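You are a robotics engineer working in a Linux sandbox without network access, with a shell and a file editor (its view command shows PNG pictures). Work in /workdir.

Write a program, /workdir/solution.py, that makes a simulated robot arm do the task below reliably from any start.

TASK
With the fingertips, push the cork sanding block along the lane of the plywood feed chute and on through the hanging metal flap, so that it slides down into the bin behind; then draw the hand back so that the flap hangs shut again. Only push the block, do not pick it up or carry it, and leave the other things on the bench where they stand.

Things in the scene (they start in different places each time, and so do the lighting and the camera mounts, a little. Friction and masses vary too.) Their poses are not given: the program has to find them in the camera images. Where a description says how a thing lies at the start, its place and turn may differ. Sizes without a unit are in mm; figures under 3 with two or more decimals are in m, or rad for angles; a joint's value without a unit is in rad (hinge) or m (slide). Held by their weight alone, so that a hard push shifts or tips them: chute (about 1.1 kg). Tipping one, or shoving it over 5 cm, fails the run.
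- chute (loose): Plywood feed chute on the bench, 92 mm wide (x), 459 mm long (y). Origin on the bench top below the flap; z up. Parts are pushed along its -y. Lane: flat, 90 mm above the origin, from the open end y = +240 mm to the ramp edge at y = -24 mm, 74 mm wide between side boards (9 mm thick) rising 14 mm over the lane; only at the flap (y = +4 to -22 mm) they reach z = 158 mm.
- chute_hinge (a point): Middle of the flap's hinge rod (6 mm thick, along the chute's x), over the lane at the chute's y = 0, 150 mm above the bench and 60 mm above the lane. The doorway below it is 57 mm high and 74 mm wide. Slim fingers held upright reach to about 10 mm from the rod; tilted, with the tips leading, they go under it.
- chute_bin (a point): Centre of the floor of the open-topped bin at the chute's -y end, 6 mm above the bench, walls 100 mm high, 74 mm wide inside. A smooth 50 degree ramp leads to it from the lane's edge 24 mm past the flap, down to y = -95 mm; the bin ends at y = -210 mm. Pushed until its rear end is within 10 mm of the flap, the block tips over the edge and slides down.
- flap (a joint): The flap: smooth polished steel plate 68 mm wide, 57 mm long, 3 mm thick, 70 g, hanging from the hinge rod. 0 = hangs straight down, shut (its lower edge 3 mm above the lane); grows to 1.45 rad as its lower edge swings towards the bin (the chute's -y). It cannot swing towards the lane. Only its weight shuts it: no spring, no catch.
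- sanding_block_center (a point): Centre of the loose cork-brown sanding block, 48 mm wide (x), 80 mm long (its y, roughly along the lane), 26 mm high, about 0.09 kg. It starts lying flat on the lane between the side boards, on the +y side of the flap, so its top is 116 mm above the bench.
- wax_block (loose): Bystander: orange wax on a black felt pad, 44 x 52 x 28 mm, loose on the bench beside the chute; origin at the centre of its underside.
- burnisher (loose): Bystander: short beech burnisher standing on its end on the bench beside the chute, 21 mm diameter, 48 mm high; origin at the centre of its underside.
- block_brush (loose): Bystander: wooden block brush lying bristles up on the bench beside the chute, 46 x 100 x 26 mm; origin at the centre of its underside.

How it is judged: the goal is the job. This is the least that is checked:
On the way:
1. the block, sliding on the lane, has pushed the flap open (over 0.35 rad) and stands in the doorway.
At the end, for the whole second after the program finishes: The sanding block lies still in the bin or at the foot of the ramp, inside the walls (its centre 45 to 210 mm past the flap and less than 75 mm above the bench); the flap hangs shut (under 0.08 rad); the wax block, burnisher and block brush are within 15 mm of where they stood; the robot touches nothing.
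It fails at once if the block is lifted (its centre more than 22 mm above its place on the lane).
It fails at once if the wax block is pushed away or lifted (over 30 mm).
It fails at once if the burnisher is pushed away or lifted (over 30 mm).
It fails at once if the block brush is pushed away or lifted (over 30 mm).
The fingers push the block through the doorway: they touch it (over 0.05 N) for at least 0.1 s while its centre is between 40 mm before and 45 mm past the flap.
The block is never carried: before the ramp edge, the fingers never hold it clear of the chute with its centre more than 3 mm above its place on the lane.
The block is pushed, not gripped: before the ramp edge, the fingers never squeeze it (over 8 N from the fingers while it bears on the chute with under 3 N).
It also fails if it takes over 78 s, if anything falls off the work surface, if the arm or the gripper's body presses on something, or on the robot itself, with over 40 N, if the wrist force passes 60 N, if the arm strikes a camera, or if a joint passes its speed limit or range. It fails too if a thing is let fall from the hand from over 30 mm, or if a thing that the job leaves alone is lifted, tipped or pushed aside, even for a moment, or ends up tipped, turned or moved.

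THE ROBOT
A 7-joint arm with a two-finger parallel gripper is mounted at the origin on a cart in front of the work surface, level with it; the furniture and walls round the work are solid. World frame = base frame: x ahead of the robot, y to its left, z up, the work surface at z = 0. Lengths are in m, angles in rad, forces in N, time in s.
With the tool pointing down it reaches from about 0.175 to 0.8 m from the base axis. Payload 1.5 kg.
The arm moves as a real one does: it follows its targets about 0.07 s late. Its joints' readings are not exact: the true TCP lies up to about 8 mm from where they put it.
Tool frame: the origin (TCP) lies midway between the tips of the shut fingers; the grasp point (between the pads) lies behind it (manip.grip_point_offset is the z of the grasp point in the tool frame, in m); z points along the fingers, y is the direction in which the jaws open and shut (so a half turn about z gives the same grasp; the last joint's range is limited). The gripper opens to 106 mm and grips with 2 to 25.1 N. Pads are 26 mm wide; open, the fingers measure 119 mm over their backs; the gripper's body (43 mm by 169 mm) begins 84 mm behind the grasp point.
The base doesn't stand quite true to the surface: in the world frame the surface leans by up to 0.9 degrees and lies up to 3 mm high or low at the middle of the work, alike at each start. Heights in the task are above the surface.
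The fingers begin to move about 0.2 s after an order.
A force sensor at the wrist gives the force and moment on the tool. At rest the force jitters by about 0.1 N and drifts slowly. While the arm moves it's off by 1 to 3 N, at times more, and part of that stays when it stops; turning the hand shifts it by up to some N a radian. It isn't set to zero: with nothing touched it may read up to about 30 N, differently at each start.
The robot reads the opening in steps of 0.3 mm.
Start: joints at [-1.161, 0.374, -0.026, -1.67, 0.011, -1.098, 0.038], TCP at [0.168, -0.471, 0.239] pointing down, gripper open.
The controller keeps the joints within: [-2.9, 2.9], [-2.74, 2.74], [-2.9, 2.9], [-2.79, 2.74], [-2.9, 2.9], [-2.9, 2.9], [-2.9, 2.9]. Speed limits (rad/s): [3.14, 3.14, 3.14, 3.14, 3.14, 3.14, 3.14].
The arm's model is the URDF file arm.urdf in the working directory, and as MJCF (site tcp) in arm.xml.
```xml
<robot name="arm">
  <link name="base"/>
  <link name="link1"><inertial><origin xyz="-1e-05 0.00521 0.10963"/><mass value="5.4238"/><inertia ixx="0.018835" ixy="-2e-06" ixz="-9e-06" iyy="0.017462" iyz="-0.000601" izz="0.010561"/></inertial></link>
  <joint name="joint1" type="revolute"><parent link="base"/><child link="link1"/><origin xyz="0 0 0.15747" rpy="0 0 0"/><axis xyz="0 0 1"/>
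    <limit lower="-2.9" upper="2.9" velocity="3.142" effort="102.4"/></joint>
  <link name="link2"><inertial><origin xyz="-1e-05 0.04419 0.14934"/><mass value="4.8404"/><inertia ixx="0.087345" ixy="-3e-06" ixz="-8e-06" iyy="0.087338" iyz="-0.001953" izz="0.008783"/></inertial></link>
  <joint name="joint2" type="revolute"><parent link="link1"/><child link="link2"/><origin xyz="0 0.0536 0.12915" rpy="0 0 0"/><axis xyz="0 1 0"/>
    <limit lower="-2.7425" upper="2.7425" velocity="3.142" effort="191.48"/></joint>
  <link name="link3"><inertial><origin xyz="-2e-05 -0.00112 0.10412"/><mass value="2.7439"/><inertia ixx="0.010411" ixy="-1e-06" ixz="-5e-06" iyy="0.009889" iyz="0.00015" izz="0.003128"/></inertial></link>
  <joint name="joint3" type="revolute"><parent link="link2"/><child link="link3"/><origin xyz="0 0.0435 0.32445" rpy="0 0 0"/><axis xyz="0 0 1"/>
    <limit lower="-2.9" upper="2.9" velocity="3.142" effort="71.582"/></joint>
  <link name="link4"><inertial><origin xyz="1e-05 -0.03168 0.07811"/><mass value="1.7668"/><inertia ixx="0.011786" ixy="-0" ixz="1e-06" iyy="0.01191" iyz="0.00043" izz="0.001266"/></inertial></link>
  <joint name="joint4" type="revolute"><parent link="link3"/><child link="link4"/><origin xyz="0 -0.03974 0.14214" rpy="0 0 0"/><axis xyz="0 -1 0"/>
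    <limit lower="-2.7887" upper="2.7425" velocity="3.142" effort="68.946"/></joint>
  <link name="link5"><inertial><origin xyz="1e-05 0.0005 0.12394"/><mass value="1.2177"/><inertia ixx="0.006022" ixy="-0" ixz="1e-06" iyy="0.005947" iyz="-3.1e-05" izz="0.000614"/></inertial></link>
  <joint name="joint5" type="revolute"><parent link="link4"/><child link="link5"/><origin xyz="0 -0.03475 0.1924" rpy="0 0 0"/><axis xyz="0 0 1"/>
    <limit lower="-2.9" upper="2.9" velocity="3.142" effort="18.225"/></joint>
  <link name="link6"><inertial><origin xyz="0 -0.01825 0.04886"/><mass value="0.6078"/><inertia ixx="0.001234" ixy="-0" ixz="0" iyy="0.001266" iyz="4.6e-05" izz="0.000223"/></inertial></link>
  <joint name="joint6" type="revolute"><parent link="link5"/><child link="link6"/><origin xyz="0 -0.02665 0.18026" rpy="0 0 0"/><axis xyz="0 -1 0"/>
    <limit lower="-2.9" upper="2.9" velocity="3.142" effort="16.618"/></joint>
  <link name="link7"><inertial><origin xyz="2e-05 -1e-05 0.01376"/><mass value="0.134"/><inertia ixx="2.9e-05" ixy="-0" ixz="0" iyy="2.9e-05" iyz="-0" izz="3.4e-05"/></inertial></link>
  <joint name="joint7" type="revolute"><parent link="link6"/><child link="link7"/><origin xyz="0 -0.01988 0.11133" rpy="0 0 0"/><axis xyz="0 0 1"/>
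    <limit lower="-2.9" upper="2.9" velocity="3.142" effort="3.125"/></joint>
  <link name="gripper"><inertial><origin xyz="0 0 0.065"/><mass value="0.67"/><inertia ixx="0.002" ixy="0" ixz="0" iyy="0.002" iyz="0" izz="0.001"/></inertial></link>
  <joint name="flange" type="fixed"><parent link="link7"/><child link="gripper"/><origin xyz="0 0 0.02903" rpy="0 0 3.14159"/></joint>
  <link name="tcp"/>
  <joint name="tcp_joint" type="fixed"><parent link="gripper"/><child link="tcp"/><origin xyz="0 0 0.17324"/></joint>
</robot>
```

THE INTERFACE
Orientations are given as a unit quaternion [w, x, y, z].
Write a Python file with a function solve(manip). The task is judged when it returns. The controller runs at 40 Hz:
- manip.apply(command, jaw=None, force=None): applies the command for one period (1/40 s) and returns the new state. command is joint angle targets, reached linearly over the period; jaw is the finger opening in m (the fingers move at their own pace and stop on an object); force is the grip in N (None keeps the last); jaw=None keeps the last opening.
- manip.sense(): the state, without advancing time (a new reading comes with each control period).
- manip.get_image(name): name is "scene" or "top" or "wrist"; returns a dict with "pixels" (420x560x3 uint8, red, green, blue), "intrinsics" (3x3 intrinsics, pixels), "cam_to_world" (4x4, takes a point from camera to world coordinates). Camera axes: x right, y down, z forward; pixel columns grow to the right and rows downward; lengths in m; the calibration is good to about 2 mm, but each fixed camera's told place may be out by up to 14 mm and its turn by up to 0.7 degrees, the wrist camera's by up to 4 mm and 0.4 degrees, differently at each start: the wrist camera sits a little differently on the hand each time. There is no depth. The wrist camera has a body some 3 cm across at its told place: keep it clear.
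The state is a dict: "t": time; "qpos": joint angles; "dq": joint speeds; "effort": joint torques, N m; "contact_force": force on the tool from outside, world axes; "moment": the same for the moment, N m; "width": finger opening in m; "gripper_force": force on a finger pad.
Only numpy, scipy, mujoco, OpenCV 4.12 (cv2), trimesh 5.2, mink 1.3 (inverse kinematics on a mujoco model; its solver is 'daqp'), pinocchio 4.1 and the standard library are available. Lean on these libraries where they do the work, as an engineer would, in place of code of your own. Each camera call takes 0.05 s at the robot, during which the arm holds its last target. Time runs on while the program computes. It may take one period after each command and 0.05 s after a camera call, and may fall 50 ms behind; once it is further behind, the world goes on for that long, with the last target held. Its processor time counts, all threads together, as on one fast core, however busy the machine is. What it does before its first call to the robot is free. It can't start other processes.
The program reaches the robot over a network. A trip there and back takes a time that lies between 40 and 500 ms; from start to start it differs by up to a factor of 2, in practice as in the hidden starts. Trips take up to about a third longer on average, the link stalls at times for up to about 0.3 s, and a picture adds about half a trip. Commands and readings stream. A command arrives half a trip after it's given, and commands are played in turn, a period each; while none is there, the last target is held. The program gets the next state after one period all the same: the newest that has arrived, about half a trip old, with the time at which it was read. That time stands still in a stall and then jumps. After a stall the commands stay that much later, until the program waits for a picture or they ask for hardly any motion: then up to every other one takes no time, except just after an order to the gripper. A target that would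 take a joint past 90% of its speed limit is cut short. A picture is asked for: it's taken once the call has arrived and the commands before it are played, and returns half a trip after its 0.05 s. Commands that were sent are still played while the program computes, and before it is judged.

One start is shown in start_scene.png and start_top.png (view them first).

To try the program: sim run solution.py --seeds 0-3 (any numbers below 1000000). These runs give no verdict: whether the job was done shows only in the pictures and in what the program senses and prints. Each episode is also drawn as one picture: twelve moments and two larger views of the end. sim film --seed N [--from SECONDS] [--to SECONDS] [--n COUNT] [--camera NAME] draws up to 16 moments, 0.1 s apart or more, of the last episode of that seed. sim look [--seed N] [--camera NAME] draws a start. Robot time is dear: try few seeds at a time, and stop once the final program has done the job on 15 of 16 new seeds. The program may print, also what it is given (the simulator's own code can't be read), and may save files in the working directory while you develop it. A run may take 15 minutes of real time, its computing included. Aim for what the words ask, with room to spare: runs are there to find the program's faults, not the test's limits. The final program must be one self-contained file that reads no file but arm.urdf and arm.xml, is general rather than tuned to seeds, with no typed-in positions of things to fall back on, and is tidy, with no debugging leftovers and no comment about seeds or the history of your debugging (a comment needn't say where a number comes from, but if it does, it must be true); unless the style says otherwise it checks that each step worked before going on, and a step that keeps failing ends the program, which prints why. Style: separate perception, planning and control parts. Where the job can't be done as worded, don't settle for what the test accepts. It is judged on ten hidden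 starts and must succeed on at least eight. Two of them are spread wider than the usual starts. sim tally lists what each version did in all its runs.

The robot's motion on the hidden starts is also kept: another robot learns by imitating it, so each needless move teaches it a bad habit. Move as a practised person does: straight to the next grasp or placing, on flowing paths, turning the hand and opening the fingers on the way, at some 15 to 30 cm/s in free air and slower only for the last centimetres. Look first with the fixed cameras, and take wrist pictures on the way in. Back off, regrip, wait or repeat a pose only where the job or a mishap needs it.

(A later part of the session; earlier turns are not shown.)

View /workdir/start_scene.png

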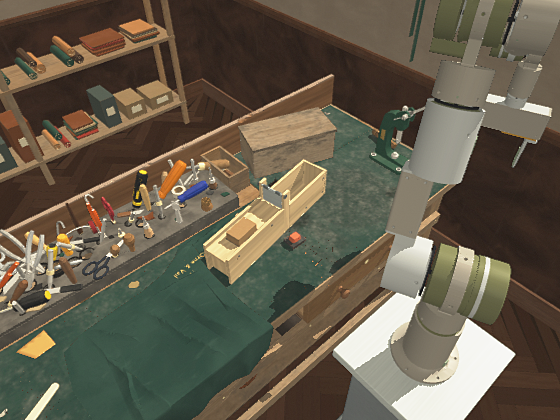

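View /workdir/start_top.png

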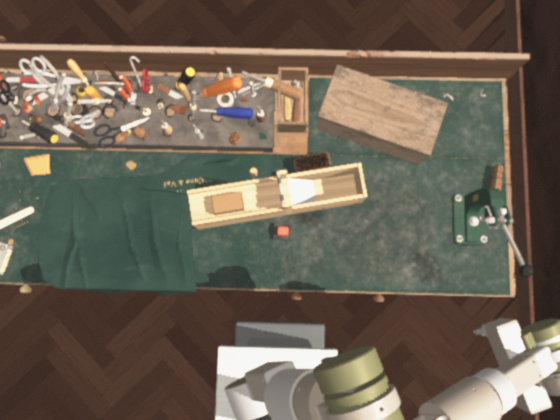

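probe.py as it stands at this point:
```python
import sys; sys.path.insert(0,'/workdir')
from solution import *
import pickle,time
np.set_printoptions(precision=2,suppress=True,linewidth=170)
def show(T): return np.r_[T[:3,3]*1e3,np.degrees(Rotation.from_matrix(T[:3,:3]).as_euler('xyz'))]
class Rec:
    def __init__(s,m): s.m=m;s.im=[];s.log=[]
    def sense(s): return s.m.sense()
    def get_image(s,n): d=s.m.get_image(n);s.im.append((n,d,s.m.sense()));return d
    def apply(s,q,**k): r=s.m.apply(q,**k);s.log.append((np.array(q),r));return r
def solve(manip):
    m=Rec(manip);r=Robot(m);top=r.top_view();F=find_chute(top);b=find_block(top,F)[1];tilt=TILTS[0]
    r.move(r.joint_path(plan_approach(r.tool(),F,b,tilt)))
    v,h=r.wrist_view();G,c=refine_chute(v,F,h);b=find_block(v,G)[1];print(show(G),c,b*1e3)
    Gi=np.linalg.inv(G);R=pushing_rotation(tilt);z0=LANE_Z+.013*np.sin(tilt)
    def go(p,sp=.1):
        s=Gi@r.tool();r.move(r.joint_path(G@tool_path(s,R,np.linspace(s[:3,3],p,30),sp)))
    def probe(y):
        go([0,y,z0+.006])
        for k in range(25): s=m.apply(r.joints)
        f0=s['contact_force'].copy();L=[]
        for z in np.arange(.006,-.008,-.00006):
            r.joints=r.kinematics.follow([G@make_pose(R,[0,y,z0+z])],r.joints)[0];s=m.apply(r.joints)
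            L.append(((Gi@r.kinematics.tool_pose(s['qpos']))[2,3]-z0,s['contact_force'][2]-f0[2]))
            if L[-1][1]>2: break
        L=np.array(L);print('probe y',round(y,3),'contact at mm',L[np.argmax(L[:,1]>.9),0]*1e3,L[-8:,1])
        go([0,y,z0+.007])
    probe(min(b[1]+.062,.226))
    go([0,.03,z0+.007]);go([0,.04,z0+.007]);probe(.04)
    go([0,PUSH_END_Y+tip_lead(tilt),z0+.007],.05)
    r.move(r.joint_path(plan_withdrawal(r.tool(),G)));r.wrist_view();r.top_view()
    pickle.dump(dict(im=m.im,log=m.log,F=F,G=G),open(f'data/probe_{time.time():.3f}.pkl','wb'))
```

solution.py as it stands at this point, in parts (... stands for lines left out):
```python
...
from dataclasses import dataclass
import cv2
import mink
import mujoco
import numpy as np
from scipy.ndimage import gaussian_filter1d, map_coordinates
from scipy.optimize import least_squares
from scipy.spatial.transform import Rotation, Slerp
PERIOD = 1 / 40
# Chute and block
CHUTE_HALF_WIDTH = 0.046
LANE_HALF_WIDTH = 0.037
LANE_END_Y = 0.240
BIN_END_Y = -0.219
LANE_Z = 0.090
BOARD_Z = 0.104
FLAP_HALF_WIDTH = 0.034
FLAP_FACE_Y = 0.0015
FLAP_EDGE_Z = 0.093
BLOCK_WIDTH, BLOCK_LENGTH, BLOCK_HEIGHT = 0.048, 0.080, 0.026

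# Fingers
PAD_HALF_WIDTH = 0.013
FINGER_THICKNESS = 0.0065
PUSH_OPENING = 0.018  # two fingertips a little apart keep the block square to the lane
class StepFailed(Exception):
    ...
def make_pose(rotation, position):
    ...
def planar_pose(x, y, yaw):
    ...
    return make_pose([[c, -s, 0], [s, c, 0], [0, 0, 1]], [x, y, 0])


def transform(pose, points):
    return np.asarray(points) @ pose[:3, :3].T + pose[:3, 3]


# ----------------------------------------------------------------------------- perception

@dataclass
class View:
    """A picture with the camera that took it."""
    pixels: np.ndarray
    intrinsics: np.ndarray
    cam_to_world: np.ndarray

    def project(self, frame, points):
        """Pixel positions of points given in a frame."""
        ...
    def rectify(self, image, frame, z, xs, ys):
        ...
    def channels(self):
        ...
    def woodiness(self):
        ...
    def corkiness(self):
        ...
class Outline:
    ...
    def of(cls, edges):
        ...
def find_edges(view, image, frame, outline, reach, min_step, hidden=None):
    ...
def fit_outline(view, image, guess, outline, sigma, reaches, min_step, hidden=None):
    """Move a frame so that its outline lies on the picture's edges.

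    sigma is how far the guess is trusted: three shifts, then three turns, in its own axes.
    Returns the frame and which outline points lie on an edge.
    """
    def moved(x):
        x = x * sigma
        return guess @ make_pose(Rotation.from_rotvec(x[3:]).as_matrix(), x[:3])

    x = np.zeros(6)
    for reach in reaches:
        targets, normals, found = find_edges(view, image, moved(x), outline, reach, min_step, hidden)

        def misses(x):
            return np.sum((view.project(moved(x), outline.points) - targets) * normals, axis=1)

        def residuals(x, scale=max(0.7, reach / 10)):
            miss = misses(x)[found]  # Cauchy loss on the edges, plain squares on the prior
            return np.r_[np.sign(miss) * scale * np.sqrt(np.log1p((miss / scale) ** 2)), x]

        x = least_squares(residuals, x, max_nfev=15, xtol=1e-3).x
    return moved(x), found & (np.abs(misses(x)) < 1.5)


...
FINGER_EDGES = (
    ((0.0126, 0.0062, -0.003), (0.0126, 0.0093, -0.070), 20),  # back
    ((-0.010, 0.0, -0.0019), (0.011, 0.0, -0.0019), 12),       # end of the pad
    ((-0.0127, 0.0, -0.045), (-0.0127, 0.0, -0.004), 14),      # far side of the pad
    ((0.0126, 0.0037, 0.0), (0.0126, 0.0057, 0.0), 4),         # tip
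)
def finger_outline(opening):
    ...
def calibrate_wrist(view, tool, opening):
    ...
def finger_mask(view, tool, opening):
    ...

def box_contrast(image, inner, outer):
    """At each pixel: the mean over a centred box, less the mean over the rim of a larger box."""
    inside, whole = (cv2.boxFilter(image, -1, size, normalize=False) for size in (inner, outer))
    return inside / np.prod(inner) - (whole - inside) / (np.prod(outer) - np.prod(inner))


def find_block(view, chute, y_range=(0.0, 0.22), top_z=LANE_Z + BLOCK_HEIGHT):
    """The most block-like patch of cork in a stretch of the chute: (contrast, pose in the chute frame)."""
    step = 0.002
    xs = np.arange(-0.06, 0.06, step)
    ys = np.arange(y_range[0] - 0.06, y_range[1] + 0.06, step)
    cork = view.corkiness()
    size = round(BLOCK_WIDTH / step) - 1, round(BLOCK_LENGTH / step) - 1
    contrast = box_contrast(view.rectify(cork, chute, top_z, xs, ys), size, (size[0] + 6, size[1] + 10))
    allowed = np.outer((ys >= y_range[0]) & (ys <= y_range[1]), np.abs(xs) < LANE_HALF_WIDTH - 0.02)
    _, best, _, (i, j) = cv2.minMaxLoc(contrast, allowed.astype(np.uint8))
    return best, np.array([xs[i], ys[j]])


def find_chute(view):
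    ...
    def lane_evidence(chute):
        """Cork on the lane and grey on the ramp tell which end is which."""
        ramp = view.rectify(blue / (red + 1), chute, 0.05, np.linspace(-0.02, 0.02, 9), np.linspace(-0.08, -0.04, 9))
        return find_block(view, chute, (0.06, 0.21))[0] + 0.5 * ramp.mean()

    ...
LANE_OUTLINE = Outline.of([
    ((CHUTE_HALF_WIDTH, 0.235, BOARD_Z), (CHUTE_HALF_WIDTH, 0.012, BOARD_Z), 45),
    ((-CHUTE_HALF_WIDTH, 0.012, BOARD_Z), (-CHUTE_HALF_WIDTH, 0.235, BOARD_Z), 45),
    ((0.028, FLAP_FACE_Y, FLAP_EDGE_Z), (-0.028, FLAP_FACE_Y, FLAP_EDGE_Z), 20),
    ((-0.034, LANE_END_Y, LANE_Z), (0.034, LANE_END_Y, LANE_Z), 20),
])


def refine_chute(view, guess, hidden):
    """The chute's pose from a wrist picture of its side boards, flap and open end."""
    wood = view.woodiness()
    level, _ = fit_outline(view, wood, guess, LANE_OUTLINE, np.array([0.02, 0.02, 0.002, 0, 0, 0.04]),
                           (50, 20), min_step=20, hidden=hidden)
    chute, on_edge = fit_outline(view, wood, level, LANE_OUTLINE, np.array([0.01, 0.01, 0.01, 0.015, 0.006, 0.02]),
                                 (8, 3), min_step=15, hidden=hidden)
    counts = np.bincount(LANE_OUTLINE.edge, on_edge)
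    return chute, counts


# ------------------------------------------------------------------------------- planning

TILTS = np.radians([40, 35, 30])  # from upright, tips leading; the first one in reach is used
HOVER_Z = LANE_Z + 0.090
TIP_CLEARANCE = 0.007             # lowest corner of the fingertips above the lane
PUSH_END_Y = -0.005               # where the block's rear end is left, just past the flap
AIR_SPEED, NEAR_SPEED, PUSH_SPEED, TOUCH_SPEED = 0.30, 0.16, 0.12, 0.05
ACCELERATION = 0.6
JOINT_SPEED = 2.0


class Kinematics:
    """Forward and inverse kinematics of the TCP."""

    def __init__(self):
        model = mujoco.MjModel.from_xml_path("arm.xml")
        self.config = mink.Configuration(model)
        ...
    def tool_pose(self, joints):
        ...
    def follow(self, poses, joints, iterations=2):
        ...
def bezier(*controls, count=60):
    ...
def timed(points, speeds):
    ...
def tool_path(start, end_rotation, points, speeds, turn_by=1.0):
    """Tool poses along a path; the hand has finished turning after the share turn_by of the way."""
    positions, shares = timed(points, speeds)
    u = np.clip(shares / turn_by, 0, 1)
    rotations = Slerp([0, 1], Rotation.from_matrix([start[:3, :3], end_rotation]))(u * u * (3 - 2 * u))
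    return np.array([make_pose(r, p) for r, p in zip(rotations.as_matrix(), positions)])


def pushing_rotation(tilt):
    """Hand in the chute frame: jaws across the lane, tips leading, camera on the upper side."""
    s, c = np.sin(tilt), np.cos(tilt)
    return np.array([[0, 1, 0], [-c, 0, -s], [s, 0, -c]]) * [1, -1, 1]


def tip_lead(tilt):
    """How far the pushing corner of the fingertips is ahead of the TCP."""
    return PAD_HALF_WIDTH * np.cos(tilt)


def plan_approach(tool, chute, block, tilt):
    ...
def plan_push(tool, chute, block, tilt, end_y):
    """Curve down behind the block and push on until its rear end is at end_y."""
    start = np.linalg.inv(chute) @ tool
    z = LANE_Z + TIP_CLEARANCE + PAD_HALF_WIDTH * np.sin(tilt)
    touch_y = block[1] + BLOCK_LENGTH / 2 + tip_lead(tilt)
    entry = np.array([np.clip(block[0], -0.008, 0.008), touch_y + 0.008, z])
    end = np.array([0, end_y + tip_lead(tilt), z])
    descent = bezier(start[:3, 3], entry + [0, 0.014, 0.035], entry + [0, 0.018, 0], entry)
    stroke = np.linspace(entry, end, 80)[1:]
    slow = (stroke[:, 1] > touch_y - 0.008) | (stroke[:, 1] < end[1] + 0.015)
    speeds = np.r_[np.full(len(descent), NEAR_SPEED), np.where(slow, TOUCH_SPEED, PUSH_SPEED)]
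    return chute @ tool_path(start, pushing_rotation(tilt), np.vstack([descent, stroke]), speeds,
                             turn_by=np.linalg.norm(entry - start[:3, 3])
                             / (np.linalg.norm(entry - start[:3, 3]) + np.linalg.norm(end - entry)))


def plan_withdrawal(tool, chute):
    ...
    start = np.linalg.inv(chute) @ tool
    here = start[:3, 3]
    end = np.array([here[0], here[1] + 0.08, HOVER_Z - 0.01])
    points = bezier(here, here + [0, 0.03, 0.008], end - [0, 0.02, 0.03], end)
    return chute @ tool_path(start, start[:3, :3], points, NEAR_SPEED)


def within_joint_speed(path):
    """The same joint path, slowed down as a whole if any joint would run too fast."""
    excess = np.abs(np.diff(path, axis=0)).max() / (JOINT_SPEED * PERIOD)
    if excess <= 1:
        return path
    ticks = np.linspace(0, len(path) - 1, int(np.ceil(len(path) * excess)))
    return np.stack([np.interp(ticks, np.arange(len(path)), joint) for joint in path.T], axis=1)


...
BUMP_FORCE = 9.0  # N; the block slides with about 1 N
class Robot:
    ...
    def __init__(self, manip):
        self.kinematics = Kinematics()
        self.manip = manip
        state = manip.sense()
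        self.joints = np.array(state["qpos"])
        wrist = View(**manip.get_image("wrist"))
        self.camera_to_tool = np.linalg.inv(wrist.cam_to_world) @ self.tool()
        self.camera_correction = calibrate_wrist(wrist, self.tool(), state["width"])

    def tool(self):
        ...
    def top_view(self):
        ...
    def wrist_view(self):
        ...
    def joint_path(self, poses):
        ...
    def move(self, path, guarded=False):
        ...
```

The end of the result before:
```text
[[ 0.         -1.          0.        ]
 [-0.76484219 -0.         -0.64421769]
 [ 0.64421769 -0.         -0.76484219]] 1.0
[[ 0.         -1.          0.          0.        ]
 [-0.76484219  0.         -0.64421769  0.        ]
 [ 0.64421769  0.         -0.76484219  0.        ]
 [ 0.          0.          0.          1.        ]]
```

```bash
cd /workdir; sed -i 's/return np.array(\[\[0, 1, 0\], \[-c, 0, -s\], \[s, 0, -c\]\]) \* \[1, -1, 1\]/return np.array([[0, -1, 0], [-c, 0, -s], [s, 0, -c]])/' solution.py; grep -n "0, -1, 0" solution.py; sim run probe.py --seeds 1-4
```

```text
344:    return np.array([[0, -1, 0], [-c, 0, -s], [s, 0, -c]])
seed 1: ran (23.4 s, 0.11 s of it while the program computed)
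  peaks (forces smoothed over 0.04 s; joint_speed as a share of its limit): {'wrist_N': 7.34, 'joint_speed': 0.59}
  printed:
    [509.31 161.3    2.87  -1.71  -0.02  14.32] [43. 38. 20.  7.] [ -2. 128.]
    probe y 0.19 contact at mm 1.9239634933935075 [1.12 1.14 1.14 1.14 1.22 1.51 1.75 2.06]
    probe y 0.04 contact at mm -1.230814478078851 [1.09 1.28 1.28 1.28 1.48 1.64 1.81 2.14]
seed 2: ran (20.91 s, 0.07 s of it while the program computed)
  peaks (forces smoothed over 0.04 s; joint_speed as a share of its limit): {'wrist_N': 5.95, 'joint_speed': 0.57}
  printed:
    [530.06 -66.43   3.95  -1.29  -0.15 -15.15] [41. 45. 20.  7.] [  2. 148.]
    probe y 0.21 contact at mm 2.66187294217797 [1.25 1.5  1.51 1.72 1.97 1.97 1.96 2.01]
    probe y 0.04 contact at mm -0.7895418535456 [0.98 1.11 1.32 1.51 1.66 1.73 1.89 2.1 ]
seed 3: ran (21.63 s, 0.1 s of it while the program computed)
  peaks (forces smoothed over 0.04 s; joint_speed as a share of its limit): {'wrist_N': 8.25, 'joint_speed': 0.63}
  printed:
    [438.83 -94.84  -0.99   0.22   0.01   1.75] [36. 35. 11.  8.] [ -4. 126.]
    probe y 0.188 contact at mm -0.03882204760378982 [0.68 0.76 1.05 1.38 1.45 1.79 1.94 2.25]
    probe y 0.04 contact at mm 1.5704904789890088 [0.91 1.14 1.38 1.63 1.79 1.79 1.93 2.07]
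seed 4: ran (22.63 s, 0.09 s of it while the program computed)
  peaks (forces smoothed over 0.04 s; joint_speed as a share of its limit): {'wrist_N': 6.77, 'joint_speed': 0.58}
  printed:
    [532.26 -14.29   3.34  -1.1   -0.02 -15.47] [43. 30. 20.  8.] [  0. 124.]
    probe y 0.186 contact at mm 1.8988147125568178 [1.18 1.39 1.41 1.65 1.65 1.74 1.84 2.01]
    probe y 0.04 contact at mm -0.636156353820222 [0.87 1.   1.13 1.24 1.31 1.65 1.97 2.02]
seed 1 drawn, picture: /workdir/pics/film_16_1.png
seed 2 drawn, picture: /workdir/pics/film_16_2.png
seed 3 drawn, picture: /workdir/pics/film_16_3.png
seed 4 drawn, picture: /workdir/pics/film_16_4.png
4 run
```

```bash
cd /workdir; cat > t4.py <<'E'
from solution import *
import solution as S, pickle,glob,time
np.set_printoptions(precision=2,suppress=True,linewidth=170)
def show(T): return np.r_[T[:3,3]*1e3,np.degrees(Rotation.from_matrix(T[:3,:3]).as_euler('xyz'))]
GT={509:[(.19,1.92),(.04,-1.23)],530:[(.21,2.66),(.04,-.79)],438:[(.188,-.04),(.04,1.57)],532:[(.186,1.9),(.04,-.64)]}
k=Kinematics();tiles=[]
for f in sorted(glob.glob('data/probe_*'))[:4]:
    e=pickle.load(open(f,'rb'));I=e['im'];w=View(**I[0][1]);t0=k.tool_pose(I[0][2]['qpos']);C=calibrate_wrist(w,t0,.10595)
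    v=View(**I[2][1]);tool=v.cam_to_world@np.linalg.inv(w.cam_to_world)@t0;v.cam_to_world=v.cam_to_world@C;h=finger_mask(v,tool,PUSH_OPENING)
    P=transform(e['G'],[(0,y,.09+z*1e-3) for y,z in GT[int(e['G'][0,3]*1e3)]])
    for name,im in (('rb',v.woodiness()),('r',v.channels()[0])):
      for sp in (.015,.003,.001,1e-5):
        lv,_=fit_outline(v,v.woodiness(),e['F'],LANE_OUTLINE,np.array([.02,.02,.002,0,0,.04]),(50,20),20,h)
        G,on=fit_outline(v,im,lv,LANE_OUTLINE,np.array([.01,.01,.01,sp,.006,.02]),(8,3),15,h)
        print(name,sp,show(G),(transform(np.linalg.inv(G),P)[:,2]-.09)*1e3,np.bincount(LANE_OUTLINE.edge,on))
    print()
    tp=View(**I[4][1]);c=tp.project(e['F'],[[0,-.05,.05]])[0].astype(int)
    tiles.append(np.hstack([I[3][1]['pixels'][:,100:460],cv2.resize(tp.pixels[c[1]-52:c[1]+53,c[0]-70:c[0]+70],None,fx=4,fy=4,interpolation=cv2.INTER_CUBIC)])[...,::-1])
cv2.imwrite('pics/m_w.png',np.vstack([np.hstack(tiles[i:i+2]) for i in range(0,4,2)]))
E
python t4.py
```

View /workdir/pics/m_w.png

```text
rb 0.015 [530.15 -66.44   3.94  -1.29  -0.15 -15.15] [ 2.67 -0.77] [41. 45. 20.  7.]
rb 0.003 [529.68 -67.66   1.02  -0.11  -0.14 -15.22] [1.23 1.29] [41. 45. 20.  0.]
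rb 0.001 [529.66 -67.68   0.84  -0.01  -0.14 -15.23] [1.06 1.4 ] [41. 45. 20.  0.]
rb 1e-05 [529.65 -67.69   0.82  -0.    -0.14 -15.23] [1.04 1.42] [41. 45. 20.  0.]
r 0.015 [530.05 -66.31   2.53  -1.12  -0.09 -15.15] [3.46 0.51] [40. 45. 20.  7.]
r 0.003 [529.59 -67.51  -0.15  -0.08  -0.07 -15.2 ] [2.29 2.45] [41. 45. 20.  0.]
r 0.001 [529.56 -67.54  -0.3   -0.01  -0.07 -15.21] [2.19 2.55] [41. 45. 20.  0.]
r 1e-05 [529.56 -67.54  -0.32  -0.    -0.07 -15.21] [2.18 2.56] [41. 45. 20.  0.]

rb 0.015 [438.92 -94.84  -0.98   0.22   0.01   1.75] [-0.04  1.57] [36. 35. 11.  8.]
rb 0.003 [438.97 -95.07  -0.73   0.04  -0.03   1.75] [0.3  1.44] [36. 35. 10.  8.]
rb 0.001 [438.97 -95.12  -0.67   0.01  -0.03   1.75] [0.36 1.4 ] [36. 35. 10.  8.]
rb 1e-05 [438.97 -95.13  -0.66  -0.    -0.03   1.75] [0.36 1.4 ] [36. 35. 10.  8.]
r 0.015 [439.02 -95.01  -1.58   0.1   -0.01   1.77] [0.95 2.25] [35. 35. 16.  8.]
r 0.003 [439.02 -95.12  -1.48   0.02  -0.01   1.77] [1.12 2.21] [35. 35. 16.  8.]
r 0.001 [439.02 -95.14  -1.46   0.    -0.01   1.77] [1.16 2.2 ] [35. 35. 15.  8.]
r 1e-05 [439.02 -95.14  -1.46  -0.    -0.01   1.77] [1.16 2.2 ] [35. 35. 15.  8.]

rb 0.015 [532.35 -14.31   3.32  -1.1   -0.02 -15.47] [ 1.92 -0.62] [43. 30. 20.  8.]
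rb 0.003 [532.73 -13.15   2.68  -0.2    0.06 -15.26] [-0.4  -0.63] [43. 30. 20.  8.]
rb 0.001 [532.82 -12.92   2.61  -0.02   0.07 -15.21] [-0.89 -0.68] [43. 30. 20.  8.]
rb 1e-05 [532.83 -12.89   2.6   -0.     0.07 -15.21] [-0.96 -0.69] [43. 30. 20.  8.]
r 0.015 [533.   -13.1    0.15  -0.27  -0.01 -15.36] [2.37 1.95] [43. 30. 14.  8.]
r 0.003 [533.09 -12.8   -0.08  -0.06   0.01 -15.32] [1.91 2.04] [43. 30. 14.  8.]
r 0.001 [533.11 -12.73  -0.13  -0.01   0.01 -15.31] [1.8  2.05] [43. 30. 14.  8.]
r 1e-05 [533.11 -12.72  -0.14  -0.     0.01 -15.31] [1.78 2.05] [43. 30. 14.  8.]

rb 0.015 [509.4  161.32   2.85  -1.7   -0.02  14.33] [ 1.93 -1.21] [43. 38. 20.  7.]
rb 0.003 [510.26 159.58  -1.47  -0.08  -0.1   14.45] [0.85 1.94] [44. 39. 20.  0.]
rb 0.001 [510.29 159.55  -1.63  -0.01  -0.1   14.46] [0.76 2.05] [44. 39. 20.  0.]
rb 1e-05 [510.29 159.55  -1.65   0.    -0.1   14.46] [0.75 2.06] [44. 39. 20.  0.]
r 0.015 [510.59 158.51  -1.94  -0.3   -0.12  14.43] [2.07 2.59] [45. 38. 20.  1.]
r 0.003 [510.57 158.59  -2.3   -0.09  -0.1   14.44] [1.71 2.78] [45. 38. 20.  1.]
r 0.001 [510.57 158.62  -2.43  -0.01  -0.1   14.45] [1.57 2.85] [45. 38. 20.  1.]
r 1e-05 [510.57 158.62  -2.45   0.    -0.1   14.46] [1.55 2.86] [45. 38. 20.  1.]
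```

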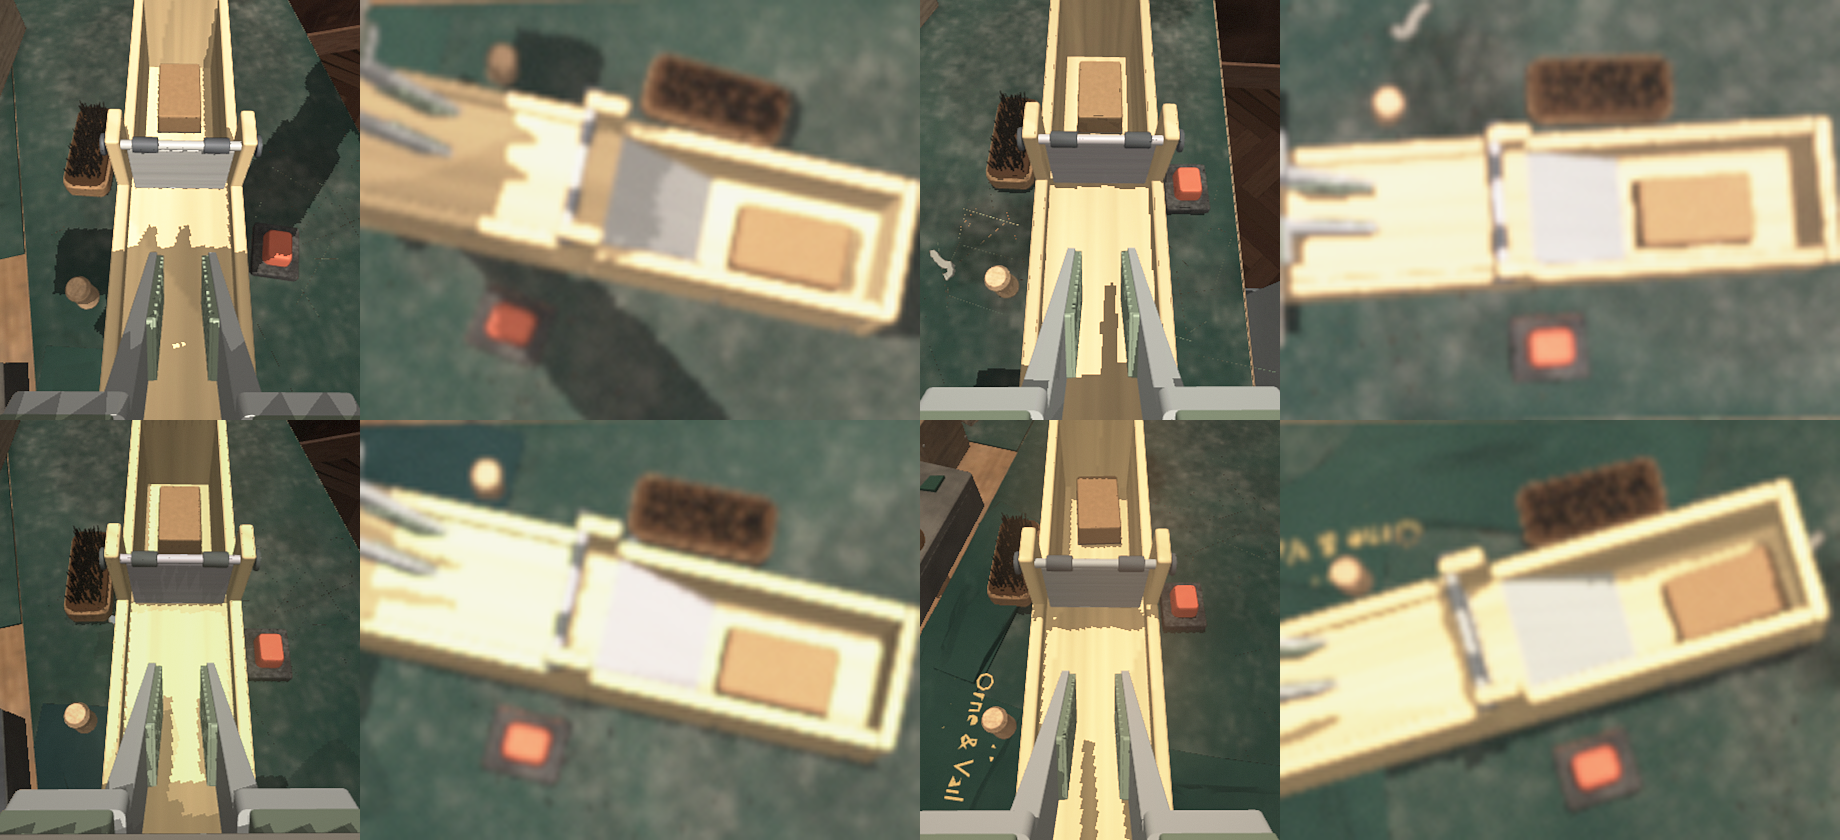

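```bash
cd /workdir; python - <<'E'
s=open('solution.py').read()
old=s[s.index("def refine_chute"):s.index("# ------------------------------------------------------------------------------- planning")]
new='''SIDE_A, SIDE_B, FLAP_EDGE, OPEN_END = range(4)


def refine_chute(view, guess, hidden, rough):
    """The chute's pose from a wrist picture of its side boards, flap and open end; None if unclear.

    A rough guess may be some centimetres out, so the flap or the open end must then be seen too.
    """
    wood = view.woodiness()
    if rough:
        guess, _ = fit_outline(view, wood, guess, LANE_OUTLINE, np.array([0.02, 0.02, 0.002, 0, 0, 0.04]),
                               (50, 20), min_step=20, hidden=hidden)
    chute, on_edge = fit_outline(view, wood, guess, LANE_OUTLINE, np.array([0.01, 0.01, 0.01, 0.002, 0.004, 0.02]),
                                 (8, 3), min_step=15, hidden=hidden)
    seen = np.bincount(LANE_OUTLINE.edge, on_edge)
    sides = min(seen[SIDE_A], seen[SIDE_B]) >= 10
    ends = seen[FLAP_EDGE] >= 8 or seen[OPEN_END] >= 5
    return chute if sides and (ends or not rough) and abs(chute[2, 3]) < 0.02 else None


def block_on_lane(view, chute):
    """The block's (x, y) on the lane, or None."""
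    contrast, block = find_block(view, chute, (-0.03, 0.21), LANE_Z + BLOCK_HEIGHT)
    return block if contrast > MIN_CORK_CONTRAST else None


def block_in_bin(view, chute):
    return find_block(view, chute, (-0.18, -0.10), BIN_FLOOR_Z + BLOCK_HEIGHT)[0] > MIN_CORK_CONTRAST


def flap_is_shut(view, chute, hidden):
    """Whether the flap's lower edge is where it hangs when shut."""
    _, _, found = find_edges(view, view.woodiness(), chute, LANE_OUTLINE, 4, 12, hidden)
    return found[LANE_OUTLINE.edge == FLAP_EDGE].mean() > 0.5


'''
s=s.replace(old,new).replace("])\n\n\nSIDE_A","])\nSIDE_A")
s=s.replace("def find_block(view, chute, y_range=(0.0, 0.22), top_z=LANE_Z + BLOCK_HEIGHT):","def find_block(view, chute, y_range, top_z):")
s=s.replace("(contrast, pose in the chute frame)","its contrast and its (x, y)")
s=s.replace("find_block(view, chute, (0.06, 0.21))[0]","find_block(view, chute, (0.06, 0.21), LANE_Z + BLOCK_HEIGHT)[0]")
s=s.replace("FLAP_HALF_WIDTH = 0.034\n","BIN_FLOOR_Z = 0.006\n")
s=s.replace("np.abs(misses(x)) < 1.5","np.abs(misses(x)) < 2.0")
s=s.replace("# ----------------------------------------------------------------------------- perception\n","# ----------------------------------------------------------------------------- perception\n\nMIN_CORK_CONTRAST = 0.07\n\n")
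s+='''

def approach(robot, chute, block):
    """Fly to the spot behind the block, with the hand tilted as far as the reach allows; returns the tilt."""
    for tilt in TILTS:
        path = robot.kinematics.follow(plan_approach(robot.tool(), chute, block, tilt), robot.joints)
        if path is not None and (abs(path[-1, 3]) > MIN_ELBOW_BEND or tilt == TILTS[-1]):
            robot.move(within_joint_speed(path))
            return tilt
    raise StepFailed("the lane is out of the arm's reach")


def sight_lane(robot, chute):
    """Fix the chute and the block with the wrist camera."""
    for _ in range(3):
        view, hidden = robot.wrist_view()
        refined = refine_chute(view, chute, hidden, rough=True)
        block = None if refined is None else block_on_lane(view, refined)
        if block is not None:
            return refined, block
    raise StepFailed("the wrist camera does not make out the lane and the block")


def push_through(robot, chute, block, tilt):
    """Push, draw back and look; push again, a little further, while the block has not gone down."""
    for end_y in PUSH_END_Y - np.array([0.0, 0.004, 0.007]):
        clean = robot.move(robot.joint_path(plan_push(robot.tool(), chute, block, tilt, end_y)), guarded=True)
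        if not clean:
            print("The hand met resistance; drawing back.")
        robot.move(robot.joint_path(plan_withdrawal(robot.tool(), chute)))

        view, hidden = robot.wrist_view()
        shut, binned = flap_is_shut(view, chute, hidden), block_in_bin(view, chute)
        if binned and not shut:
            view, hidden = robot.wrist_view()  # the flap may still have been swinging
            if not flap_is_shut(view, chute, hidden):
                raise StepFailed("the block is in the bin, but the flap is not seen to hang shut")
        if binned:
            return

        chute = refine_chute(view, chute, hidden, rough=not clean and shut)
        if chute is None:
            raise StepFailed("the wrist camera has lost the lane")
        block = block_on_lane(view, chute)
        if block is None and shut:
            raise StepFailed("the block has left the lane and the flap is shut, but the block is not seen in the bin")
        if block is None:
            block = np.array([0, 0.02 - BLOCK_LENGTH / 2])  # hidden under the flap that it holds open
        print("The block has not gone down.")
    raise StepFailed("the block did not go down in three pushes")


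def solve(manip):
    try:
        robot = Robot(manip)
        top = robot.top_view()
        chute = find_chute(top)
        block = block_on_lane(top, chute)
        if block is None:
            raise StepFailed("the top camera does not see the block on the lane")
        tilt = approach(robot, chute, block)
        chute, block = sight_lane(robot, chute)
        push_through(robot, chute, block, tilt)
        print("Done: the block is in the bin and the flap hangs shut.")
    except StepFailed as reason:
        print(f"Stopped: {reason}.")
'''
s=s.replace("JOINT_SPEED = 2.0\n","JOINT_SPEED = 2.0\nMIN_ELBOW_BEND = 0.65             # leaves reach in hand for the wrist camera's correction\n")
open('solution.py','w').write(s)
E
cat > t5.py <<'E'
from solution import *
import solution as S, pickle,glob,time,sys
np.set_printoptions(precision=2,suppress=True,linewidth=170)
k=Kinematics()
for f in sorted(glob.glob('data/probe_*')+glob.glob('data/run_*')):
    e=pickle.load(open(f,'rb'));I=e['im'];w=View(**I[0][1]);t0=k.tool_pose(I[0][2]['qpos']);C=calibrate_wrist(w,t0,.10595)
    def wv(i):
        v=View(**I[i][1]);tool=v.cam_to_world@np.linalg.inv(w.cam_to_world)@t0;v.cam_to_world=v.cam_to_world@C;return v,finger_mask(v,tool,PUSH_OPENING)
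    top=View(**I[1][1]);F=find_chute(top);v,h=wv(2);G=refine_chute(v,F,h,True);u,hu=wv(3)
    L=lambda v,G:find_block(v,G,(-.03,.21),.116);B=lambda v,G:find_block(v,G,(-.18,-.1),.032)
    tg,n,fd=find_edges(u,u.woodiness(),G,LANE_OUTLINE,4,12,hu);m=fd&(LANE_OUTLINE.edge==2)
    print(f[-11:],e.get('seed',''),'coarse err',(np.linalg.inv(G)@F)[:3,3]*1e3,'top %.3f flip %.3f| hover lane %.3f bin %.3f | end lane %.3f bin %.3f'%(L(top,F)[0],find_block(top,F@planar_pose(0,.021,np.pi),(.06,.21),.116)[0],L(v,G)[0],B(v,G)[0],L(u,G)[0],B(u,G)[0]),L(top,F)[1]*1e3,L(v,G)[1]*1e3,B(u,G)[1]*1e3,'flap',m.sum(),np.median(np.sum((tg-u.project(G,LANE_OUTLINE.points))*n,1)[m]).round(1))
E
python t5.py
cat > t6.py <<'E'
from solution import *
import time
k=Kinematics();q0=np.array([-1.1606,.3809,-.025,-1.6696,.0127,-1.0985,.038]);T0=k.tool_pose(q0)
for x in (.38,.48,.58):
  for y in (-.2,0,.25):
    for yaw in (-30,-15,0,30):
        F=planar_pose(x,y,np.radians(yaw));b=np.array([0,.16]);t=time.process_time();out='FAIL'
        for tilt in TILTS:
            p=k.follow(plan_approach(T0,F,b,tilt),q0)
            if p is not None and (abs(p[-1,3])>MIN_ELBOW_BEND or tilt==TILTS[-1]):
                t=time.process_time()-t;p2=k.follow(plan_push(k.tool_pose(p[-1]),F,b,tilt,-.005),p[-1])
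                out=(round(np.degrees(tilt)),len(p),len(within_joint_speed(p)),p[-1].round(2).tolist(),None if p2 is None else len(p2),round(t,2));break
        print(x,y,yaw,out)
E
python t6.py
```

```text
696.858.pkl  coarse err [10.4  14.59 -0.91] top 0.123 flip 0.052| hover lane 0.127 bin 0.010 | end lane 0.045 bin 0.123 [ -2. 142.] [  2. 150.] [   4. -134.] flap 20 0.8
700.881.pkl  coarse err [ 2.11 -7.35  0.76] top 0.128 flip 0.045| hover lane 0.131 bin 0.035 | end lane 0.043 bin 0.105 [ -8. 126.] [ -4. 126.] [   2. -126.] flap 20 -3.2
701.310.pkl  coarse err [-13.54   6.67  -2.63] top 0.139 flip 0.046| hover lane 0.190 bin 0.019 | end lane 0.041 bin 0.134 [ -2. 118.] [  0. 124.] [   0. -128.] flap 20 -0.3
704.157.pkl  coarse err [-5.63 26.65  1.58] top 0.144 flip 0.083| hover lane 0.125 bin 0.019 | end lane 0.026 bin 0.086 [ -6. 122.] [ -2. 130.] [  -2. -138.] flap 20 2.3
0.38 -0.2 -30 (40, 104, 121, [0.31, 0.73, 0.0, -1.5, -0.45, -1.48, 2.58], 123, 0.09)
0.38 -0.2 -15 (40, 103, 125, [0.45, 0.59, 0.0, -1.78, -0.53, -1.3, 2.57], 123, 0.07)
0.38 -0.2 0 (40, 101, 131, [0.58, 0.45, 0.0, -2.07, -0.63, -1.14, 2.57], 123, 0.07)
0.38 -0.2 30 (40, 92, 158, [0.83, 0.13, 0.0, -2.61, -0.91, -0.89, 2.64], None, 0.08)
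0.38 0 -30 (40, 127, 129, [0.59, 0.89, 0.0, -1.15, -0.29, -1.73, 2.73], 123, 0.08)
0.38 0 -15 (40, 127, 133, [0.73, 0.78, 0.0, -1.4, -0.36, -1.58, 2.68], 123, 0.1)
0.38 0 0 (40, 126, 140, [0.88, 0.66, 0.0, -1.65, -0.43, -1.42, 2.65], 123, 0.05)
0.38 0 30 (40, 118, 167, [1.19, 0.4, 0.0, -2.16, -0.59, -1.14, 2.65], 123, 0.05)
0.38 0.25 -30 (30, 158, 158, [0.84, 1.37, -0.47, -0.14, 0.3, -2.15, 2.82], 123, 0.19)
0.38 0.25 -15 (30, 159, 159, [0.94, 1.1, 0.0, -0.62, -0.19, -1.91, 2.76], 123, 0.2)
0.38 0.25 0 (40, 158, 158, [1.09, 1.09, 0.0, -0.74, -0.32, -1.93, 2.64], 123, 0.07)
0.38 0.25 30 (40, 151, 185, [1.34, 0.78, 0.0, -1.41, -0.46, -1.51, 2.55], 123, 0.06)
0.48 -0.2 -30 (40, 113, 114, [0.27, 0.92, 0.0, -1.11, -0.47, -1.64, 2.46], 123, 0.04)
0.48 -0.2 -15 (40, 110, 115, [0.38, 0.75, 0.0, -1.47, -0.55, -1.41, 2.44], 123, 0.04)
0.48 -0.2 0 (40, 107, 119, [0.47, 0.59, 0.0, -1.81, -0.66, -1.2, 2.44], 123, 0.04)
0.48 -0.2 30 (40, 96, 139, [0.58, 0.25, 0.0, -2.44, -1.06, -0.83, 2.51], None, 0.04)
0.48 0 -30 (40, 134, 134, [0.52, 1.12, 0.0, -0.67, -0.36, -1.95, 2.58], 123, 0.06)
0.48 0 -15 (40, 133, 133, [0.64, 0.94, 0.0, -1.07, -0.41, -1.7, 2.54], 123, 0.05)
0.48 0 0 (40, 130, 130, [0.76, 0.78, 0.0, -1.41, -0.49, -1.49, 2.51], 123, 0.05)
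0.48 0 30 (40, 121, 141, [0.98, 0.47, 0.0, -2.04, -0.7, -1.11, 2.5], 123, 0.05)
0.48 0.25 -30 FAIL
0.48 0.25 -15 FAIL
0.48 0.25 0 (30, 161, 161, [0.95, 1.14, 0.0, -0.54, -0.31, -1.88, 2.49], 123, 0.19)
0.48 0.25 30 (40, 153, 156, [1.19, 0.84, 0.0, -1.29, -0.53, -1.5, 2.41], 123, 0.06)
0.58 -0.2 -30 (30, 122, 122, [0.2, 1.09, 0.0, -0.66, -0.39, -1.74, 2.29], 123, 0.19)
0.58 -0.2 -15 (40, 119, 119, [0.32, 0.94, 0.0, -1.08, -0.57, -1.56, 2.29], 123, 0.06)
0.58 -0.2 0 (40, 115, 115, [0.4, 0.74, 0.0, -1.51, -0.67, -1.28, 2.29], 123, 0.05)
0.58 -0.2 30 (40, 102, 121, [0.44, 0.39, 0.0, -2.21, -1.07, -0.82, 2.36], 123, 0.04)
0.58 0 -30 FAIL
0.58 0 -15 (30, 140, 140, [0.53, 1.06, 0.0, -0.72, -0.36, -1.74, 2.37], 123, 0.17)
0.58 0 0 (40, 136, 136, [0.66, 0.94, 0.0, -1.09, -0.53, -1.59, 2.35], 123, 0.06)
0.58 0 30 (40, 126, 126, [0.82, 0.57, 0.0, -1.85, -0.76, -1.1, 2.36], 123, 0.05)
0.58 0.25 -30 FAIL
0.58 0.25 -15 FAIL
0.58 0.25 0 FAIL
0.58 0.25 30 (40, 157, 157, [1.06, 0.94, 0.0, -1.1, -0.59, -1.53, 2.26], 123, 0.06)
```

```bash
cd /workdir; python - <<'E'
s=open('solution.py').read()
def between(a,b,new):
    global s
    i=s.index(a);j=s.index(b,i);s=s[:i]+new+s[j:]
s=s.replace("MIN_CORK_CONTRAST = 0.07","MIN_CORK_CONTRAST = 0.05")
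between("def block_in_bin","def flap_is_shut",'''def block_in_bin(view, chute):
    """Whether there is cork on the bin's floor, and more clearly so than on the lane."""
    in_bin, _ = find_block(view, chute, (-0.18, -0.10), BIN_FLOOR_Z + BLOCK_HEIGHT)
    on_lane, _ = find_block(view, chute, (-0.03, 0.21), LANE_Z + BLOCK_HEIGHT)
    return in_bin > max(on_lane, MIN_CORK_CONTRAST)


''')
s=s.replace("LANE_OUTLINE, 4, 12, hidden)","LANE_OUTLINE, reach=7, min_step=12, hidden=hidden)")
between("TILTS =","HOVER_Z",'''TILTS = np.radians([40, 32, 22, 10])  # from upright, tips leading; the first one in reach is used
DOORWAY_TILT = np.radians(35)         # the least tilt that keeps the fingers well clear of the rod
''')
between("TIP_CLEARANCE","AIR_SPEED",'''TIP_CLEARANCE = 0.007                 # lowest corner of the fingertips above the lane
PUSH_END_Y = -0.005                   # where the block's rear end is left, just past the flap
''')
s=s.replace("MIN_ELBOW_BEND = 0.65             #","MIN_ELBOW_BEND = 0.65                 #")
between("def timed","def pushing_rotation",'''def tool_path(points, speeds, turns):
    """Tool poses, one a period, along a path from rest to rest.

    speeds limits the speed at each point; turns maps point numbers to the hand's rotation there.
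    """
    gaps = np.linalg.norm(np.diff(points, axis=0), axis=1)
    distance = np.r_[0, np.cumsum(gaps)]
    limits = np.r_[0, np.broadcast_to(speeds, len(points))[1:-1], 0]
    speed = np.sqrt(np.min(limits ** 2 + 2 * ACCELERATION * np.abs(distance[:, None] - distance), axis=1))
    times = np.r_[0, np.cumsum(2 * gaps / (speed[1:] + speed[:-1]))]
    ticks = np.arange(-3, times[-1] / PERIOD + 4) * PERIOD
    covered = gaussian_filter1d(np.interp(ticks, times, distance), 1.5, mode="nearest").clip(0, distance[-1])
    positions = np.stack([np.interp(covered, distance, axis) for axis in points.T], axis=1)
    rotations = Slerp(distance[list(turns)], Rotation.from_matrix(list(turns.values())))(covered)
    return np.array([make_pose(r, p) for r, p in zip(rotations.as_matrix(), positions)])


''')
between("def tip_lead","def within_joint_speed",'''def pushing_point(x, face_y, tilt):
    """Where the TCP is when the fingertips, just clear of the lane, touch a face at face_y."""
    return np.array([x, face_y + PAD_HALF_WIDTH * np.cos(tilt),
                     LANE_Z + TIP_CLEARANCE + PAD_HALF_WIDTH * np.sin(tilt)])


def plan_approach(tool, chute, block, tilt):
    """Fly over the chute's posts to a spot above the lane, just behind the block."""
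    start = np.linalg.inv(chute) @ tool
    here = start[:3, 3]
    hover = np.r_[pushing_point(0, block[1] + BLOCK_LENGTH / 2 + 0.018, tilt)[:2], HOVER_Z]
    cruise_z = max(here[2], HOVER_Z + 0.06)
    bends = [np.r_[(here + share * (hover - here))[:2], cruise_z] for share in (0.35, 0.85)]
    return chute @ tool_path(bezier(here, *bends, hover), AIR_SPEED, {0: start[:3, :3], -1: pushing_rotation(tilt)})


def plan_push(tool, chute, block, tilt, end_y):
    """Curve down behind the block and push on until its rear end is at end_y."""
    start = np.linalg.inv(chute) @ tool
    end_tilt = max(tilt, DOORWAY_TILT)
    gap = 0.008
    entry = pushing_point(np.clip(block[0], -0.008, 0.008), block[1] + BLOCK_LENGTH / 2 + gap, tilt)
    end = pushing_point(0, end_y, end_tilt)
    descent = bezier(start[:3, 3], entry + [0, 0.014, 0.035], entry + [0, 0.018, 0], entry)
    stroke = np.linspace(entry, end, 80)[1:]
    slow = (stroke[:, 1] > entry[1] - 2 * gap) | (stroke[:, 1] < end[1] + 0.015)
    speeds = np.r_[np.full(len(descent), NEAR_SPEED), np.where(slow, TOUCH_SPEED, PUSH_SPEED)]
    turns = {0: start[:3, :3], len(descent): pushing_rotation(tilt), -1: pushing_rotation(end_tilt)}
    return chute @ tool_path(np.vstack([descent, stroke]), speeds, turns)


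def plan_withdrawal(tool, chute):
    """Back out from under the rod and rise to where the wrist camera sees the doorway and the bin."""
    start = np.linalg.inv(chute) @ tool
    here = start[:3, 3]
    end = np.array([here[0], here[1] + 0.08, HOVER_Z - 0.01])
    points = bezier(here, here + [0, 0.03, 0.008], end - [0, 0.02, 0.03], end)
    return chute @ tool_path(points, NEAR_SPEED, {0: start[:3, :3], -1: start[:3, :3]})


''')
s=s.replace('''        state = manip.sense()
        self.joints = np.array(state["qpos"])
        wrist = View(**manip.get_image("wrist"))
''','''        wrist = View(**manip.get_image("wrist"))
        state = manip.sense()
        self.joints = np.array(state["qpos"])
''')
between("        view, hidden = robot.wrist_view()\n        shut, binned","        chute = refine_chute(view, chute, hidden, rough=not",'''        for _ in range(2):  # a second look, in case the block or the flap was still moving
            view, hidden = robot.wrist_view()
            shut = flap_is_shut(view, chute, hidden)
            if shut and block_in_bin(view, chute):
                return

''')
s=s.replace('''print("The block has not gone down.")''','''print("The block is not yet in the bin behind a shut flap.")''')
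open('solution.py','w').write(s)
E
sed -i 's/for x in (.38,.48,.58)/for x in (.41,.5,.58)/; s/for y in (-.2,0,.25)/for y in (-.16,0.05,.23)/; s/(-30,-15,0,30)/(-25,0,25)/' t6.py; python t6.py
cat > mk.py <<'E'
s=open('solution.py').read().replace("def solve(manip):","def solve0(manip):")
s+='''
import pickle,time
class Rec:
    def __init__(s,m): s.m=m;s.im=[];s.log=[]
    def sense(s): return s.m.sense()
    def get_image(s,n): d=s.m.get_image(n);s.im.append((n,d,s.m.sense()));return d
    def apply(s,q,**k): r=s.m.apply(q,**k);s.log.append((np.array(q),r));return r
def solve(manip):
    m=Rec(manip);solve0(m);f=f'data/run_{time.time():.3f}.pkl';print(f,len(m.im))
    pickle.dump(dict(im=m.im,log=m.log),open(f,'wb'))
'''
open('rec.py','w').write(s)
E
python mk.py; sim run rec.py --seeds 8-13
```

```text
0.41 -0.16 -25 (40, 111, 111, [0.4, 0.76, 0.0, -1.44, -0.45, -1.5, 2.57], 123, 0.07)
0.41 -0.16 0 (40, 107, 107, [0.61, 0.52, 0.0, -1.93, -0.6, -1.21, 2.55], 123, 0.04)
0.41 -0.16 25 (40, 100, 122, [0.82, 0.27, 0.0, -2.4, -0.82, -0.96, 2.6], None, 0.04)
0.41 0.05 -25 (40, 135, 135, [0.67, 0.98, 0.0, -0.98, -0.3, -1.82, 2.7], 123, 0.05)
0.41 0.05 0 (40, 133, 133, [0.9, 0.75, 0.0, -1.45, -0.41, -1.52, 2.61], 123, 0.05)
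0.41 0.05 25 (40, 127, 137, [1.13, 0.53, 0.0, -1.91, -0.55, -1.24, 2.59], 123, 0.05)
0.41 0.23 -25 (10, 158, 158, [0.78, 0.88, 0.0, -0.95, -0.06, -1.47, 2.8], 125, 0.24)
0.41 0.23 0 (40, 156, 156, [1.04, 1.09, 0.0, -0.75, -0.35, -1.91, 2.6], 123, 0.06)
0.41 0.23 25 (40, 151, 156, [1.25, 0.81, 0.0, -1.35, -0.46, -1.54, 2.53], 123, 0.06)
0.5 -0.16 -25 (40, 118, 118, [0.35, 0.93, 0.0, -1.09, -0.47, -1.64, 2.45], 123, 0.04)
0.5 -0.16 0 (40, 113, 113, [0.52, 0.65, 0.0, -1.69, -0.62, -1.26, 2.43], 123, 0.04)
0.5 -0.16 25 (40, 104, 108, [0.64, 0.37, 0.0, -2.23, -0.89, -0.94, 2.47], 123, 0.06)
0.5 0.05 -25 (32, 141, 141, [0.58, 1.09, 0.0, -0.67, -0.3, -1.86, 2.57], 123, 0.18)
0.5 0.05 0 (40, 137, 137, [0.79, 0.87, 0.0, -1.21, -0.47, -1.59, 2.48], 123, 0.12)
0.5 0.05 25 (40, 130, 130, [0.97, 0.6, 0.0, -1.77, -0.62, -1.24, 2.46], 123, 0.06)
0.5 0.23 -25 (10, 162, 162, [0.7, 1.1, 0.0, -0.5, -0.07, -1.7, 2.7], 125, 0.29)
0.5 0.23 0 (22, 160, 160, [0.89, 1.01, 0.0, -0.76, -0.24, -1.67, 2.47], 124, 0.28)
0.5 0.23 25 (40, 153, 153, [1.12, 0.88, 0.0, -1.2, -0.52, -1.55, 2.4], 123, 0.08)
0.58 -0.16 -25 (32, 125, 125, [0.29, 1.06, 0.0, -0.75, -0.41, -1.71, 2.31], 123, 0.14)
0.58 -0.16 0 (40, 119, 119, [0.46, 0.77, 0.0, -1.44, -0.63, -1.34, 2.31], 123, 0.08)
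0.58 -0.16 25 (40, 109, 109, [0.54, 0.47, 0.0, -2.05, -0.91, -0.94, 2.35], 123, 0.07)
0.58 0.05 -25 (10, 147, 147, [0.45, 1.01, 0.0, -0.7, -0.11, -1.57, 2.46], 125, 0.35)
0.58 0.05 0 (40, 142, 142, [0.71, 1.02, 0.0, -0.92, -0.51, -1.69, 2.35], 123, 0.05)
0.58 0.05 25 (40, 134, 134, [0.86, 0.69, 0.0, -1.61, -0.67, -1.25, 2.34], 123, 0.05)
0.58 0.23 -25 FAIL
0.58 0.23 0 (10, 164, 164, [0.76, 1.05, 0.0, -0.62, -0.13, -1.59, 2.33], 125, 0.44)
0.58 0.23 25 (40, 156, 156, [1.02, 0.97, 0.0, -1.02, -0.57, -1.58, 2.28], 123, 0.09)
seed 8: ran (11.29 s, 0.12 s of it while the program computed)
  peaks (forces smoothed over 0.04 s; joint_speed as a share of its limit): {'wrist_N': 4.27, 'joint_speed': 0.57}
  printed:
    Done: the block is in the bin and the flap hangs shut.
    data/run_1799217927.510.pkl 4
seed 9: ran (11.58 s, 0.11 s of it while the program computed)
  peaks (forces smoothed over 0.04 s; joint_speed as a share of its limit): {'wrist_N': 1.85, 'joint_speed': 0.5}
  printed:
    Done: the block is in the bin and the flap hangs shut.
    data/run_1799217930.772.pkl 4
seed 10: ran (11.37 s, 0.14 s of it while the program computed)
  peaks (forces smoothed over 0.04 s; joint_speed as a share of its limit): {'wrist_N': 1.16, 'joint_speed': 0.51}
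  printed:
    Done: the block is in the bin and the flap hangs shut.
    data/run_1799217924.670.pkl 4
seed 11: ran (17.51 s, 0.15 s of it while the program computed)
  peaks (forces smoothed over 0.04 s; joint_speed as a share of its limit): {'wrist_N': 2.25, 'joint_speed': 0.51}
  printed:
    The block is not yet in the bin behind a shut flap.
    Done: the block is in the bin and the flap hangs shut.
    data/run_1799217937.012.pkl 6
seed 12: ran (10.52 s, 0.11 s of it while the program computed)
  peaks (forces smoothed over 0.04 s; joint_speed as a share of its limit): {'wrist_N': 4.46, 'joint_speed': 0.53}
  printed:
    Done: the block is in the bin and the flap hangs shut.
    data/run_1799217945.561.pkl 4
seed 13: ran (22.72 s, 0.28 s of it while the program computed)
  peaks (forces smoothed over 0.04 s; joint_speed as a share of its limit): {'wrist_N': 1.68, 'joint_speed': 0.4}
  printed:
    The block is not yet in the bin behind a shut flap.
    The block is not yet in the bin behind a shut flap.
    Done: the block is in the bin and the flap hangs shut.
    data/run_1799217963.152.pkl 8
seed 8 drawn, picture: /workdir/pics/film_22_8.png
seed 9 drawn, picture: /workdir/pics/film_22_9.png
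seed 10 drawn, picture: /workdir/pics/film_22_10.png
seed 11 drawn, picture: /workdir/pics/film_22_11.png
seed 12 drawn, picture: /workdir/pics/film_22_12.png
seed 13 drawn, picture: /workdir/pics/film_22_13.png
6 run
```

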